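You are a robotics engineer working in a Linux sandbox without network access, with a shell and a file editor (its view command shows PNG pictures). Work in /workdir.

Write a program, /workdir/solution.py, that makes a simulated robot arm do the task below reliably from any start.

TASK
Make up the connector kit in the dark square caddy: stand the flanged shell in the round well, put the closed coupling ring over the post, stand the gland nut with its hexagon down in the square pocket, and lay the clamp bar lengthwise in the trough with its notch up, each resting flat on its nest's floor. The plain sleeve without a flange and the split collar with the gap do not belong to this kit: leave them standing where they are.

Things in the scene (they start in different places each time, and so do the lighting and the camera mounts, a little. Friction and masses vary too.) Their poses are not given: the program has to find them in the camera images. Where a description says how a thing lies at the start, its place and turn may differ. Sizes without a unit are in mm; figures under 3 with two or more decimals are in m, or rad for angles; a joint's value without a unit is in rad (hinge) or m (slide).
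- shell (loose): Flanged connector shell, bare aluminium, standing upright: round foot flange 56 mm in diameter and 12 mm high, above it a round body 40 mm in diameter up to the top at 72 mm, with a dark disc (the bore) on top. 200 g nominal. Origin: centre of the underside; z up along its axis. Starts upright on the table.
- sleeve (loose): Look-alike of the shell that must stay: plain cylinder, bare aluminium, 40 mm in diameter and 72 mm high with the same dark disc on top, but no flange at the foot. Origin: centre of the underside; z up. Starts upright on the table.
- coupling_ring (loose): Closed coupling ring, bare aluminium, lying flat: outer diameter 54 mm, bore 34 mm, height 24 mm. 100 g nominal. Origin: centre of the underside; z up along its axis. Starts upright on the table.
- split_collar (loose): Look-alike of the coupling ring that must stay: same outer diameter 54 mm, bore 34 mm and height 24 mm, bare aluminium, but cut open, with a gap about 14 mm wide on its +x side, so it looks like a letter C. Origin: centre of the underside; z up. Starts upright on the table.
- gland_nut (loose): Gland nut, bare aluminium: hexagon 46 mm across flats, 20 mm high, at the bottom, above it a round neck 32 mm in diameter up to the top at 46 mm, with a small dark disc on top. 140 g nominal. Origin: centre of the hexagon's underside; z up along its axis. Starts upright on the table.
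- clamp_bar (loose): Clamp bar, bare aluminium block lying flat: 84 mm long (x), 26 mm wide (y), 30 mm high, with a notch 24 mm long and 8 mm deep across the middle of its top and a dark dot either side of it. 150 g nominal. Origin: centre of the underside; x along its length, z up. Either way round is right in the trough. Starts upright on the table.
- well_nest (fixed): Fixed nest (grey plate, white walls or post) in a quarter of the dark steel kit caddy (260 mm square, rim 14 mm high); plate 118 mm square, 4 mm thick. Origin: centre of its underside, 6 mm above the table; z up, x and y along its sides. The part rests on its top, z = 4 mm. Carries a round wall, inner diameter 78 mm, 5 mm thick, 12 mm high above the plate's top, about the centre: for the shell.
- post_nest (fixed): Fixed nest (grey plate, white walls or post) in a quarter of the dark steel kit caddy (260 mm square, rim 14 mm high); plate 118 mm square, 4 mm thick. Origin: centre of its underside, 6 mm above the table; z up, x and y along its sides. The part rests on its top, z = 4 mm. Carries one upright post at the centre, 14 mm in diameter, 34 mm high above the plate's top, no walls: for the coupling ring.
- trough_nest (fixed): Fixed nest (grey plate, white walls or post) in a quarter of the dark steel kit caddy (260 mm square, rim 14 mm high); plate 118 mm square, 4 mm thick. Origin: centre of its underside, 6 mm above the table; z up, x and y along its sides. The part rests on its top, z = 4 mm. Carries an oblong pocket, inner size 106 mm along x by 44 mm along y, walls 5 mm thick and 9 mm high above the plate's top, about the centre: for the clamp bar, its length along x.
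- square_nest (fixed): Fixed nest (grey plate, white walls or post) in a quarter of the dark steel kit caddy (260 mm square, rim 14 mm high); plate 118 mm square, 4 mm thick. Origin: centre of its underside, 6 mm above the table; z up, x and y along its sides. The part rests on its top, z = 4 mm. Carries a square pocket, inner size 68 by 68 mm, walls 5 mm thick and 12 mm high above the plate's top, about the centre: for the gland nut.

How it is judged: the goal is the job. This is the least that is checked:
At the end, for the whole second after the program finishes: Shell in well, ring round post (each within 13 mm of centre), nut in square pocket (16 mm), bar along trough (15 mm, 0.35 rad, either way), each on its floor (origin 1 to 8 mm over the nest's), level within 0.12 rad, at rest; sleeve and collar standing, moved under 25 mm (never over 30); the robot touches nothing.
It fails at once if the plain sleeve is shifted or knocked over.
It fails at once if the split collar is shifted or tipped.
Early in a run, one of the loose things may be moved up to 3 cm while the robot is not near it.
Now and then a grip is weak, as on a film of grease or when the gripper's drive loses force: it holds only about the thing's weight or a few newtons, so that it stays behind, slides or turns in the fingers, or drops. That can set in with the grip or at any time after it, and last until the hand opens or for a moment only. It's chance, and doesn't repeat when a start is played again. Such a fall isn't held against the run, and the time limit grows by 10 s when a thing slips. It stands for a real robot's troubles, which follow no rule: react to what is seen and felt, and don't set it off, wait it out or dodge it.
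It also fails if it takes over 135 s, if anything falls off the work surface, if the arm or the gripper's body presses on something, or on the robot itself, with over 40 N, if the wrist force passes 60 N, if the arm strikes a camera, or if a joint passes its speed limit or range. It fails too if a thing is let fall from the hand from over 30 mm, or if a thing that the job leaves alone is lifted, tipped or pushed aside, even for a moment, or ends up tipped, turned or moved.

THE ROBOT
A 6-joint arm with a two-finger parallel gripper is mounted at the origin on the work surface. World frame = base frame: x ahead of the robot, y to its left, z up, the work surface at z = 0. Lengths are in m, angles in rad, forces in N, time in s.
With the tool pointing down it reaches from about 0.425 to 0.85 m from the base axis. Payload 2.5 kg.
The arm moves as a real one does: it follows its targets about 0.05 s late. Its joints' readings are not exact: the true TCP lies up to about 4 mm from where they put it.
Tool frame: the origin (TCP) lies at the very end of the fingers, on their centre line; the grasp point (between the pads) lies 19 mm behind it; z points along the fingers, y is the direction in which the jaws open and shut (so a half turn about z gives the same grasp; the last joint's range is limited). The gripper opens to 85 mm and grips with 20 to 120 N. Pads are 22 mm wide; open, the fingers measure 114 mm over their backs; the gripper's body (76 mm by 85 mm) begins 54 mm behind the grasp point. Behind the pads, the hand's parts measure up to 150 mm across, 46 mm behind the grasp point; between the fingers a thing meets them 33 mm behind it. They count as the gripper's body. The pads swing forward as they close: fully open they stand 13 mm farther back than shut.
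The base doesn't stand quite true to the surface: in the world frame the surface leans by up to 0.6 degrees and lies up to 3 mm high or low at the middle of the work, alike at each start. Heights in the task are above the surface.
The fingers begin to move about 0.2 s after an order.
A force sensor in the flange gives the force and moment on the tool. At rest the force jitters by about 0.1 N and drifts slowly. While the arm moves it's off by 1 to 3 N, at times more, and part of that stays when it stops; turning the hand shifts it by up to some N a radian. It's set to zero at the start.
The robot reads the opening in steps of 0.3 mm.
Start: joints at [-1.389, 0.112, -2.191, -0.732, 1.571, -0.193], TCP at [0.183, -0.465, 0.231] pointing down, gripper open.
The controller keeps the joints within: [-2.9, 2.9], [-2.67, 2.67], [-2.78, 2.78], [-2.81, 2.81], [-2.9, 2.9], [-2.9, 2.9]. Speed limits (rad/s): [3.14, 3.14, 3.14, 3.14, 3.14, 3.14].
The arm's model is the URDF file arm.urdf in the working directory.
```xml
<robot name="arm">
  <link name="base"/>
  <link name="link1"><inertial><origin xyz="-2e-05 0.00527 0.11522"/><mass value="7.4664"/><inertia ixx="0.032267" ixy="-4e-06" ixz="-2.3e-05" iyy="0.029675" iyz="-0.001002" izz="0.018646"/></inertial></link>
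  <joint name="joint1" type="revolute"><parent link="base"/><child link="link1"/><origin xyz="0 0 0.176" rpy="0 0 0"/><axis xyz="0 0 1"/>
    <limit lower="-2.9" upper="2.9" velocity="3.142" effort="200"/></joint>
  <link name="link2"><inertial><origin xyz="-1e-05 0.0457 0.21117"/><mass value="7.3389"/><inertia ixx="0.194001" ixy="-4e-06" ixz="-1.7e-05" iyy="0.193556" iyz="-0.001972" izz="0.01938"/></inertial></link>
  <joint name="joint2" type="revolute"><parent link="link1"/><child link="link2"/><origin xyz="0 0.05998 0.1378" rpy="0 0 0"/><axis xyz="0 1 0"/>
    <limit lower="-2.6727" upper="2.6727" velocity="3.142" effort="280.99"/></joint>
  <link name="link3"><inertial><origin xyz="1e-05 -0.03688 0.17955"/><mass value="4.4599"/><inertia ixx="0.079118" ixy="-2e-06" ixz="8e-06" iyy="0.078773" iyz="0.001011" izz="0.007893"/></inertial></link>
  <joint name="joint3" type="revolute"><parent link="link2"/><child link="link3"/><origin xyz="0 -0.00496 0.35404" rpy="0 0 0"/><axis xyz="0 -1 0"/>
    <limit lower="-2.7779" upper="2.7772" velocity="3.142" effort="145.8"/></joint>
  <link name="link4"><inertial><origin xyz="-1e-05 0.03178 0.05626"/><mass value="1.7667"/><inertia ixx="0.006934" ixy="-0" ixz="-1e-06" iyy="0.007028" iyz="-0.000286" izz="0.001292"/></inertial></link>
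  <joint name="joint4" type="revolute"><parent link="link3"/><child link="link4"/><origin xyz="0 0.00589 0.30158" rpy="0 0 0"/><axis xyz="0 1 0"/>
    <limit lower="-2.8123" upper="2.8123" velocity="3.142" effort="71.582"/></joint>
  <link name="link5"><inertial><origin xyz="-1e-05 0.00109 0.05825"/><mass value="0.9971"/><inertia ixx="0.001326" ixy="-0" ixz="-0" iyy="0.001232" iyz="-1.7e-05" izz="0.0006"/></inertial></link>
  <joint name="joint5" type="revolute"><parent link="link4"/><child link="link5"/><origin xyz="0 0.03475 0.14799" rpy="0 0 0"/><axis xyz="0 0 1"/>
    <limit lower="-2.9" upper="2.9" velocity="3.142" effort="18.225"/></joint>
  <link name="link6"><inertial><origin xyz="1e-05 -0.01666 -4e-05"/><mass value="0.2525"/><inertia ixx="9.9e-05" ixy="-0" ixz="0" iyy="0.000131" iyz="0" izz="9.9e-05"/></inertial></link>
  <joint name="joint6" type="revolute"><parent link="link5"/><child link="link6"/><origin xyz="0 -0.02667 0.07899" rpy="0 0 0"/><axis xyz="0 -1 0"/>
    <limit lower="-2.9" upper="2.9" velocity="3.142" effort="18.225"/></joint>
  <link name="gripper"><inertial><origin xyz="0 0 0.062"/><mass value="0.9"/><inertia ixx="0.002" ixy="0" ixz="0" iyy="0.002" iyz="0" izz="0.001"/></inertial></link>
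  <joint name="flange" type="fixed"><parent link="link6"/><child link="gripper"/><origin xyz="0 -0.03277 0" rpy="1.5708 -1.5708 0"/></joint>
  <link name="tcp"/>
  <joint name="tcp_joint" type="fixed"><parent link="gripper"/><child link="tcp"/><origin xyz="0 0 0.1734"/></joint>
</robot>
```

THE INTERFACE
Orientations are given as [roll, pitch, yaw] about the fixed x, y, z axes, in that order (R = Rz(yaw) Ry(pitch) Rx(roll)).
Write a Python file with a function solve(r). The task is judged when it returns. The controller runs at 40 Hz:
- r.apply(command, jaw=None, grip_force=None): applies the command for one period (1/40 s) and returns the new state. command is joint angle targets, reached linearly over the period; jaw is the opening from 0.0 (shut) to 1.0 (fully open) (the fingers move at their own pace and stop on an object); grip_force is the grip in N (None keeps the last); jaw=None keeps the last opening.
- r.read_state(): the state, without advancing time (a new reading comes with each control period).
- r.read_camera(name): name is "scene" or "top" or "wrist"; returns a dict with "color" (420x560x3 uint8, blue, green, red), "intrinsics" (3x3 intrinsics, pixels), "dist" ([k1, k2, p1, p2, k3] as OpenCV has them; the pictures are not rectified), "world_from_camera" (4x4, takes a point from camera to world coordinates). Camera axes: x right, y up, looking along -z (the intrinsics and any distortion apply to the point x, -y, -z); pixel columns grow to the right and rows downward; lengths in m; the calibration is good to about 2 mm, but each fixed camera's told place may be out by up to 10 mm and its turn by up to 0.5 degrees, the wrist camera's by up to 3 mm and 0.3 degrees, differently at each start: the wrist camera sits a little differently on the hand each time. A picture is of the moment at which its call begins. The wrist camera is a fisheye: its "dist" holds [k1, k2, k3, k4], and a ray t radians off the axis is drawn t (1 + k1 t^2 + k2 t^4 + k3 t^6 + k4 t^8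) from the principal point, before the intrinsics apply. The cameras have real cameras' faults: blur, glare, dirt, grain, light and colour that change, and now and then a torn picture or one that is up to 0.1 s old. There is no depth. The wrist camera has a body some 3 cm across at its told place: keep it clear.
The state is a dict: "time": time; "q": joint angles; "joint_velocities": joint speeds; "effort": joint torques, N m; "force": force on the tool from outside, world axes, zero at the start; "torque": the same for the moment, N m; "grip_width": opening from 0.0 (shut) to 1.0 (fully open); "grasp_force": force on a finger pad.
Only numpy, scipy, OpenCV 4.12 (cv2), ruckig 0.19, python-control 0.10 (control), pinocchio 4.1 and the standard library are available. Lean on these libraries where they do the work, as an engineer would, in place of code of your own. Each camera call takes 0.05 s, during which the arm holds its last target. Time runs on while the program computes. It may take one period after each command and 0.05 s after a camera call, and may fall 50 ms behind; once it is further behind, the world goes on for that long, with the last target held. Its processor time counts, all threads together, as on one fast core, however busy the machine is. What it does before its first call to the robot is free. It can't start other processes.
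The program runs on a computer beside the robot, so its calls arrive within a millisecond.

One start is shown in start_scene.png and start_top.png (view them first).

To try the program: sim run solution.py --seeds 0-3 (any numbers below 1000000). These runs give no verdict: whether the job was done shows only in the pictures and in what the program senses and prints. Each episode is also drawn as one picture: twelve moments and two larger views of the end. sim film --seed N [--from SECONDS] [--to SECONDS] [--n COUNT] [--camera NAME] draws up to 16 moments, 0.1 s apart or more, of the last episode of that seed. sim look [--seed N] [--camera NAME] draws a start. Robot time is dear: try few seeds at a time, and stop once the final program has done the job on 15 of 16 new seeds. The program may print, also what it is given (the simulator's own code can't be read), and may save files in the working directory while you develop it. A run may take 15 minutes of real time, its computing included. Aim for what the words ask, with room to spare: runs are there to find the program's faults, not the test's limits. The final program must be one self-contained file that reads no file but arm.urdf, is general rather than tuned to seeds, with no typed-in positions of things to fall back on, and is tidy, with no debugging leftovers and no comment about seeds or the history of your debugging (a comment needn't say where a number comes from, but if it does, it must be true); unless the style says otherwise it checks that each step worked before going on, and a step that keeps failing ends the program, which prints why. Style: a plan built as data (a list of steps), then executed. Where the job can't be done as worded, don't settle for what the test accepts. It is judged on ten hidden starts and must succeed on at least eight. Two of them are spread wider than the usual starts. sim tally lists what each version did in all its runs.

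View /workdir/start_scene.png

View /workdir/start_top.png

```bash
cd /workdir; ls -la; sim --help; nproc; python --version; cat arm.urdf | head -50
```

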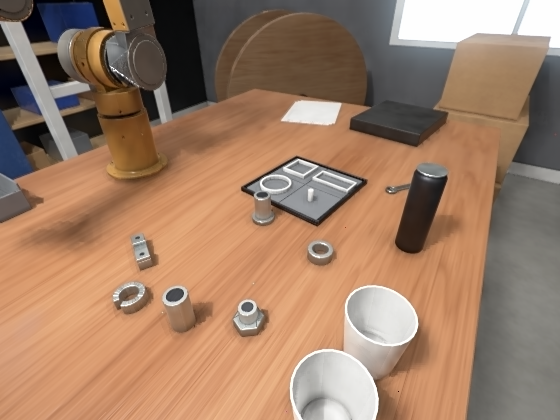

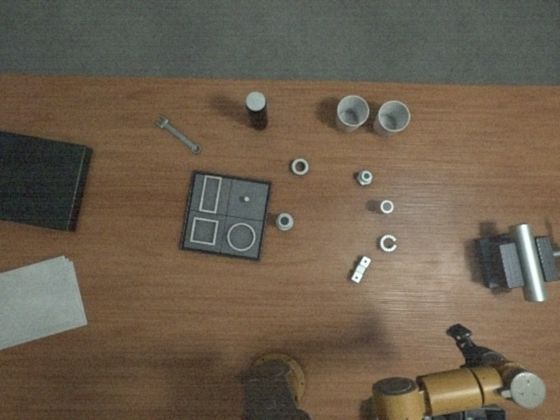

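```text
total 588
drwxr-xr-x  3 agent agent   4096 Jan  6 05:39 .
drwxr-xr-x 23 root  root    4096 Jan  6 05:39 ..
-rw-r--r--  1 agent agent   3065 Jan  1  1970 arm.urdf
drwxr-xr-x  2 agent agent   4096 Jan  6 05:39 pics
-rw-r--r--  1 agent agent 266320 Jan  1  1970 start_scene.png
-rw-r--r--  1 agent agent 314556 Jan  1  1970 start_top.png
usage: sim [-h] {run,look,film,tally} ...

positional arguments:
  {run,look,film,tally}

options:
  -h, --help            show this help message and exit
4
Python 3.13.15
<robot name="arm">
  <link name="base"/>
  <link name="link1"><inertial><origin xyz="-2e-05 0.00527 0.11522"/><mass value="7.4664"/><inertia ixx="0.032267" ixy="-4e-06" ixz="-2.3e-05" iyy="0.029675" iyz="-0.001002" izz="0.018646"/></inertial></link>
  <joint name="joint1" type="revolute"><parent link="base"/><child link="link1"/><origin xyz="0 0 0.176" rpy="0 0 0"/><axis xyz="0 0 1"/>
    <limit lower="-2.9" upper="2.9" velocity="3.142" effort="200"/></joint>
  <link name="link2"><inertial><origin xyz="-1e-05 0.0457 0.21117"/><mass value="7.3389"/><inertia ixx="0.194001" ixy="-4e-06" ixz="-1.7e-05" iyy="0.193556" iyz="-0.001972" izz="0.01938"/></inertial></link>
  <joint name="joint2" type="revolute"><parent link="link1"/><child link="link2"/><origin xyz="0 0.05998 0.1378" rpy="0 0 0"/><axis xyz="0 1 0"/>
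    <limit lower="-2.6727" upper="2.6727" velocity="3.142" effort="280.99"/></joint>
  <link name="link3"><inertial><origin xyz="1e-05 -0.03688 0.17955"/><mass value="4.4599"/><inertia ixx="0.079118" ixy="-2e-06" ixz="8e-06" iyy="0.078773" iyz="0.001011" izz="0.007893"/></inertial></link>
  <joint name="joint3" type="revolute"><parent link="link2"/><child link="link3"/><origin xyz="0 -0.00496 0.35404" rpy="0 0 0"/><axis xyz="0 -1 0"/>
    <limit lower="-2.7779" upper="2.7772" velocity="3.142" effort="145.8"/></joint>
  <link name="link4"><inertial><origin xyz="-1e-05 0.03178 0.05626"/><mass value="1.7667"/><inertia ixx="0.006934" ixy="-0" ixz="-1e-06" iyy="0.007028" iyz="-0.000286" izz="0.001292"/></inertial></link>
  <joint name="joint4" type="revolute"><parent link="link3"/><child link="link4"/><origin xyz="0 0.00589 0.30158" rpy="0 0 0"/><axis xyz="0 1 0"/>
    <limit lower="-2.8123" upper="2.8123" velocity="3.142" effort="71.582"/></joint>
  <link name="link5"><inertial><origin xyz="-1e-05 0.00109 0.05825"/><mass value="0.9971"/><inertia ixx="0.001326" ixy="-0" ixz="-0" iyy="0.001232" iyz="-1.7e-05" izz="0.0006"/></inertial></link>
  <joint name="joint5" type="revolute"><parent link="link4"/><child link="link5"/><origin xyz="0 0.03475 0.14799" rpy="0 0 0"/><axis xyz="0 0 1"/>
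    <limit lower="-2.9" upper="2.9" velocity="3.142" effort="18.225"/></joint>
  <link name="link6"><inertial><origin xyz="1e-05 -0.01666 -4e-05"/><mass value="0.2525"/><inertia ixx="9.9e-05" ixy="-0" ixz="0" iyy="0.000131" iyz="0" izz="9.9e-05"/></inertial></link>
  <joint name="joint6" type="revolute"><parent link="link5"/><child link="link6"/><origin xyz="0 -0.02667 0.07899" rpy="0 0 0"/><axis xyz="0 -1 0"/>
    <limit lower="-2.9" upper="2.9" velocity="3.142" effort="18.225"/></joint>
  <link name="gripper"><inertial><origin xyz="0 0 0.062"/><mass value="0.9"/><inertia ixx="0.002" ixy="0" ixz="0" iyy="0.002" iyz="0" izz="0.001"/></inertial></link>
  <joint name="flange" type="fixed"><parent link="link6"/><child link="gripper"/><origin xyz="0 -0.03277 0" rpy="1.5708 -1.5708 0"/></joint>
  <link name="tcp"/>
  <joint name="tcp_joint" type="fixed"><parent link="gripper"/><child link="tcp"/><origin xyz="0 0 0.1734"/></joint>
</robot>
```

```bash
cd /workdir; for c in run look film tally; do sim $c --help; done; ls pics; for s in 1 2 3 4 5 6; do sim look --seed $s --camera top; done; sim look --seed 0 --camera wrist
```

```text
usage: sim run [-h] [--seeds SEEDS] [--film] program

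positional arguments:
  program

options:
  -h, --help     show this help message and exit
  --seeds SEEDS
  --film
usage: sim look [-h] [--seed SEED] [--camera CAMERA]

options:
  -h, --help       show this help message and exit
  --seed SEED
  --camera CAMERA
usage: sim film [-h] [--seed SEED] [--from START] [--to STOP] [--n N]
                [--camera CAMERA]

options:
  -h, --help       show this help message and exit
  --seed SEED
  --from START
  --to STOP
  --n N
  --camera CAMERA
usage: sim tally [-h] [program]

positional arguments:
  program

options:
  -h, --help  show this help message and exit
picture: /workdir/pics/look_1.png
picture: /workdir/pics/look_2.png
picture: /workdir/pics/look_3.png
picture: /workdir/pics/look_4.png
picture: /workdir/pics/look_5.png
picture: /workdir/pics/look_6.png
picture: /workdir/pics/look_7.png
```

```bash
cd /workdir; python -c "
import cv2,numpy as np
im=[cv2.imread(f'pics/look_{i}.png') for i in range(1,8)]
print([i.shape for i in im])
cv2.imwrite('m.png',np.vstack([np.hstack(im[:3]),np.hstack(im[3:6])]))"
```

View /workdir/m.png

View /workdir/pics/look_7.png

```text
[(420, 560, 3), (420, 560, 3), (420, 560, 3), (420, 560, 3), (420, 560, 3), (420, 560, 3), (420, 560, 3)]
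```

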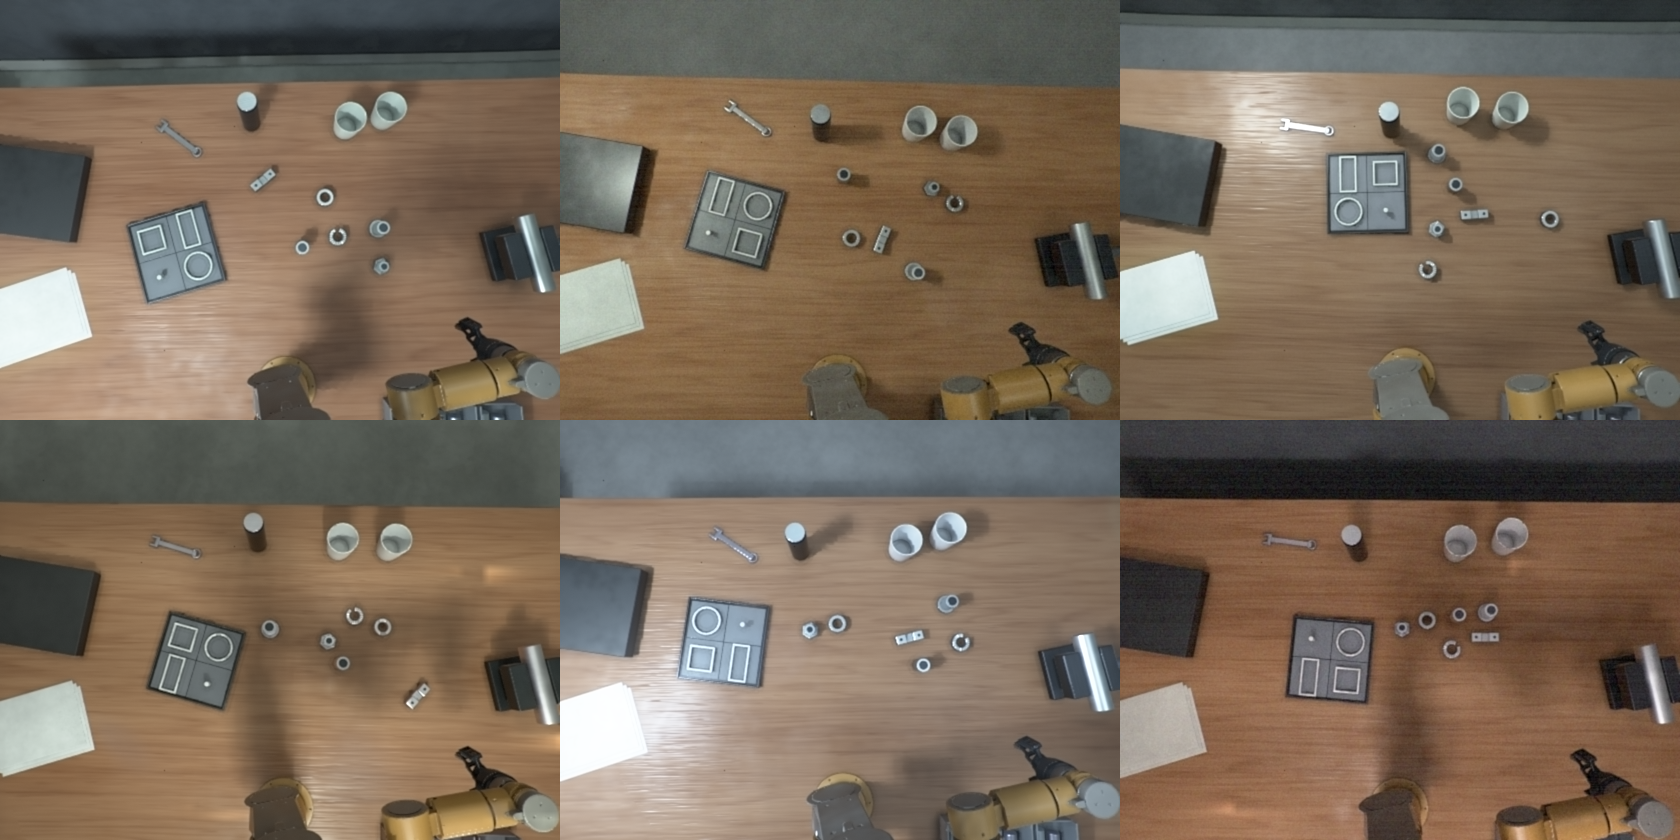

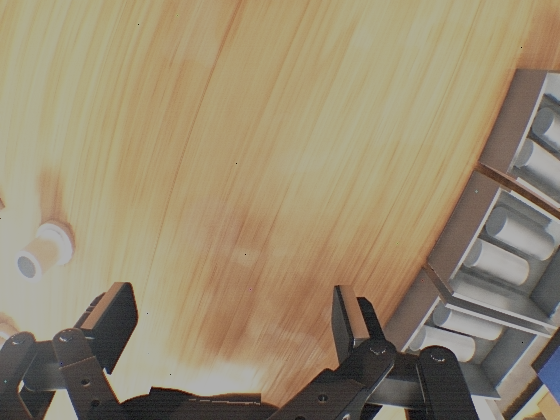

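```bash
cd /workdir; mkdir -p dev; cat > dev/p0.py <<'E'
import numpy as np, pinocchio as pin
np.set_printoptions(precision=4,suppress=True)
def solve(r):
    s=r.read_state(); print(s)
    m=pin.buildModelFromUrdf('arm.urdf'); d=m.createData()
    pin.framesForwardKinematics(m,d,np.array(s['q'])); T=d.oMf[m.getFrameId('tcp')].homogeneous
    print(T)
    for n in ('scene','top','wrist'):
        c=r.read_camera(n); print(n,c.keys(),c['intrinsics'],c['dist'],c['world_from_camera'],sep='\n')
    print(np.linalg.inv(T)@c['world_from_camera'])
E
sim run dev/p0.py --seeds 0
```

```text
seed 0: ran (1.45 s)
  peaks (forces smoothed over 0.04 s; joint_speed as a share of its limit): {'wrist_N': 0.27, 'joint_speed': 0.0}
  printed:
    {'time': 0.0, 'q': array([-1.3895,  0.1164, -2.1982, -0.7272,  1.5708, -0.1925]), 'joint_velocities': array([ 0.0008, -0.0047,  0.0063, -0.0052, -0.001 , -0.0002]), 'effort': array([ -0.0543, -25.3707,  19.8913,  -5.7803,  -0.0129,   0.0153]), 'force': array([0., 0., 0.]), 'torque': array([-0.    , -0.0006,  0.0003]), 'grasp_force': 0.0, 'grip_width': 1.0012177985948476}
    [[ 0.3651 -0.9309 -0.003   0.1817]
     [-0.9308 -0.3651  0.0164 -0.4609]
     [-0.0163 -0.0032 -0.9999  0.2247]
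     [ 0.      0.      0.      1.    ]]
    scene
    dict_keys(['color', 'intrinsics', 'dist', 'world_from_camera'])
    [[305.0833   0.     279.7917]
     [  0.     305.0833 209.7917]
     [  0.       0.       1.    ]]
    [0. 0. 0. 0. 0.]
    [[ 0.8425 -0.3222  0.4318  0.868 ]
     [ 0.5387  0.4988 -0.679  -0.5089]
     [ 0.0034  0.8046  0.5938  0.4959]
     [ 0.      0.      0.      1.    ]]
    top
    dict_keys(['color', 'intrinsics', 'dist', 'world_from_camera'])
    [[372.645   0.    279.5  ]
     [  0.    372.645 209.5  ]
     [  0.      0.      1.   ]]
    [-0.05  0.06  0.    0.    0.  ]
    [[-0.0102  0.9964 -0.0844  0.4536]
     [-0.9999 -0.0107 -0.0057 -0.0055]
     [-0.0066  0.0844  0.9964  1.1796]
     [ 0.      0.      0.      1.    ]]
    wrist
    dict_keys(['color', 'intrinsics', 'dist', 'world_from_camera'])
    [[366.8875   0.     279.5   ]
     [  0.     366.625  209.5   ]
     [  0.       0.       1.    ]]
    [-0.012  0.     0.     0.   ]
    [[-0.9305  0.3451  0.1225  0.1935]
     [-0.3662 -0.8745 -0.318  -0.5489]
     [-0.0026 -0.3408  0.9401  0.3662]
     [ 0.      0.      0.      1.    ]]
    [[ 0.0011  0.9456  0.3254  0.0838]
     [ 1.     -0.0009 -0.0009  0.0208]
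     [-0.0006  0.3254 -0.9456 -0.143 ]
     [ 0.      0.      0.      1.    ]]
1 run
```

```bash
cd /workdir; mkdir -p data; cat > dev/p1.py <<'E'
import numpy as np, pinocchio as pin, pickle, os, time
from ruckig import Ruckig, InputParameter, Trajectory
np.set_printoptions(precision=4,suppress=True)
m=pin.buildModelFromUrdf('arm.urdf'); d=m.createData(); F=m.getFrameId('tcp')
def fk(q):
    pin.framesForwardKinematics(m,d,np.array(q)); return d.oMf[F].copy()
def ik(p,yaw,q):
    T=pin.SE3(pin.rpy.rpyToMatrix(np.pi,0,yaw),np.array(p,float)); q=q.copy()
    for _ in range(50):
        e=pin.log6(fk(q).actInv(T)).vector
        if np.abs(e).max()<1e-6: break
        J=pin.computeFrameJacobian(m,d,q,F); dq=np.linalg.solve(J.T@J+1e-6*np.eye(6),J.T@e); q+=dq*min(1,.3/np.abs(dq).max())
    return q
def solve(r):
    q=np.array(r.read_state()['q']); out=[]
    def snap(n):
        c=r.read_camera(n); c['name']=n; c['q']=r.read_state()['q']; c['tcp']=fk(c['q']).homogeneous; out.append(c)
    for n in ('top','top','top','scene'): snap(n)
    for p,yaw in [((.42,-.33,.24),-.5),((.52,-.15,.24),0),((.52,-.15,.15),0),((.5,-.05,.15),1.2),((.5,.2,.24),0),((.5,.2,.15),1.2)]:
        q1=ik(p,yaw,q); i=InputParameter(6); i.current_position=q; i.target_position=q1; i.max_velocity=[1.5]*6; i.max_acceleration=[3]*6; i.max_jerk=[15]*6
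        tr=Trajectory(6); Ruckig(6).calculate(i,tr)
        for t in np.arange(.025,tr.duration+.025,.025): s=r.apply(np.array(tr.at_time(min(t,tr.duration))[0]))
        q=q1
        for k in range(16):
            s=r.apply(q)
            if k%5==0: print(k,1000*(fk(s['q']).translation-p),s['force'])
        snap('wrist'); snap('wrist')
    pickle.dump(out,open('data/a_%d.pkl'%(time.time()*1000),'wb'))
E
sim run dev/p1.py --seeds 1-6 | head -60; ls data
```

```text
seed 1: ran (12.17 s)
  peaks (forces smoothed over 0.04 s; joint_speed as a share of its limit): {'wrist_N': 2.14, 'joint_speed': 0.48}
  printed:
    0 [-0.1523  0.7651 -1.3192] [1.1651 2.1139 0.8326]
    5 [-0.3745  0.3743 -1.1497] [1.733  2.4569 0.9606]
    10 [-0.4715  0.2771 -1.1839] [1.8622 2.4871 0.8962]
    15 [-0.3798  0.1475 -1.0436] [1.351  2.6763 0.2903]
    0 [0.2816 0.0576 0.6528] [1.578  3.8801 0.0627]
    5 [ 0.1308 -0.2241  0.3409] [ 1.2753  4.659  -0.07  ]
    10 [ 0.0775 -0.3053  0.2626] [0.6151 4.5596 0.2533]
    15 [ 0.0665 -0.315   0.2076] [0.8717 4.5883 0.191 ]
    0 [-0.7145  0.0834 -1.6643] [1.733  4.5444 0.2154]
    5 [-0.393  -0.0157 -0.9594] [ 1.6966  4.8538 -0.6148]
    10 [-0.2524 -0.1068 -0.4199] [ 0.9302  4.8029 -0.319 ]
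    15 [-0.1425 -0.1645 -0.1663] [ 1.5356  4.7676 -0.4527]
    0 [0.1892 0.6003 0.5599] [-1.7298  7.1786  0.5621]
    5 [0.1561 0.5588 0.476 ] [-2.2977  7.2116 -0.0275]
    10 [0.1039 0.423  0.4355] [-2.2968  7.2242 -0.3592]
    15 [0.0934 0.2178 0.4426] [-2.1586  7.6363  0.1331]
    0 [0.4414 0.4037 0.9509] [2.0262 4.0711 1.0978]
    5 [0.1065 0.271  0.5135] [1.4434 4.6274 0.2911]
    10 [-0.0799  0.0714  0.1441] [ 1.0987  4.5431 -0.2689]
    15 [-0.1349  0.0072  0.0234] [ 1.1718  4.6517 -0.7157]
    0 [-1.0154 -0.1802 -1.8274] [-1.8129  7.391  -0.4852]
    5 [-0.5129 -0.0962 -1.2573] [-2.0126  7.3614 -0.0603]
    10 [-0.2233 -0.0276 -0.6803] [-1.3141  7.5413  0.2576]
    15 [-0.0864 -0.0052 -0.2939] [-1.2299  7.1897 -0.0567]
seed 2: ran (12.17 s)
  peaks (forces smoothed over 0.04 s; joint_speed as a share of its limit): {'wrist_N': 2.14, 'joint_speed': 0.48}
  printed:
    0 [-0.1544  0.7671 -1.3228] [-0.1115  0.6062  0.014 ]
    5 [-0.3798  0.373  -1.1546] [0.2531 0.4339 0.2481]
    10 [-0.4724  0.2751 -1.1818] [0.6039 0.8766 0.3336]
    15 [-0.3845  0.1471 -1.0443] [0.2692 0.6263 0.2605]
    0 [0.2796 0.0627 0.648 ] [0.3359 1.0486 0.3606]
    5 [ 0.1335 -0.226   0.3414] [-0.0865  1.009   0.1583]
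    10 [ 0.0787 -0.31    0.2687] [0.1734 1.1203 0.424 ]
    15 [ 0.0627 -0.3156  0.2061] [-0.0404  1.1603 -0.0407]
    0 [-0.715   0.0827 -1.6601] [-0.7007  1.1765  0.5192]
    5 [-0.3945 -0.015  -0.9612] [0.1115 1.5063 0.2934]
    10 [-0.2463 -0.1153 -0.4079] [0.4883 1.6222 0.0095]
    15 [-0.1396 -0.1656 -0.1611] [0.5618 1.7439 0.4968]
    0 [0.1884 0.5937 0.5576] [-2.362   2.0878  0.5509]
    5 [0.1521 0.5583 0.4733] [-1.4806  2.0315  0.3332]
    10 [0.1001 0.4195 0.4325] [-0.8866  1.2072 -0.5306]
    15 [0.0979 0.2164 0.4508] [-1.217   1.1222 -0.3342]
    0 [0.4369 0.4062 0.947 ] [0.4285 1.1089 0.6754]
    5 [0.1089 0.2689 0.5175] [0.8384 0.9459 0.0783]
    10 [-0.0804  0.0692  0.1394] [ 0.3359  0.6935 -0.3365]
    15 [-0.1344  0.01    0.0226] [ 0.1     0.7206 -0.5008]
    0 [-1.0078 -0.1794 -1.8168] [-2.4729  1.526  -0.7786]
    5 [-0.5198 -0.0935 -1.2674] [-2.0918  1.6128 -0.8261]
    10 [-0.2227 -0.0319 -0.6856] [-1.4779  1.5337 -0.0384]
    15 [-0.0873 -0.0058 -0.2937] [-1.3445  1.7848  0.0987]
seed 3: ran (12.17 s)
  peaks (forces smoothed over 0.04 s; joint_speed as a share of its limit): {'wrist_N': 2.14, 'joint_speed': 0.48}
  printed:
    0 [-0.1522  0.7628 -1.3144] [-1.4758 -0.5216 -0.6583]
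    5 [-0.3754  0.3715 -1.1482] [-0.5397 -0.3355 -0.1279]
    10 [-0.4705  0.2728 -1.1785] [-0.5485 -0.6061 -0.3347]
a_1799214094147.pkl
a_1799214094247.pkl
a_1799214094269.pkl
a_1799214094735.pkl
```

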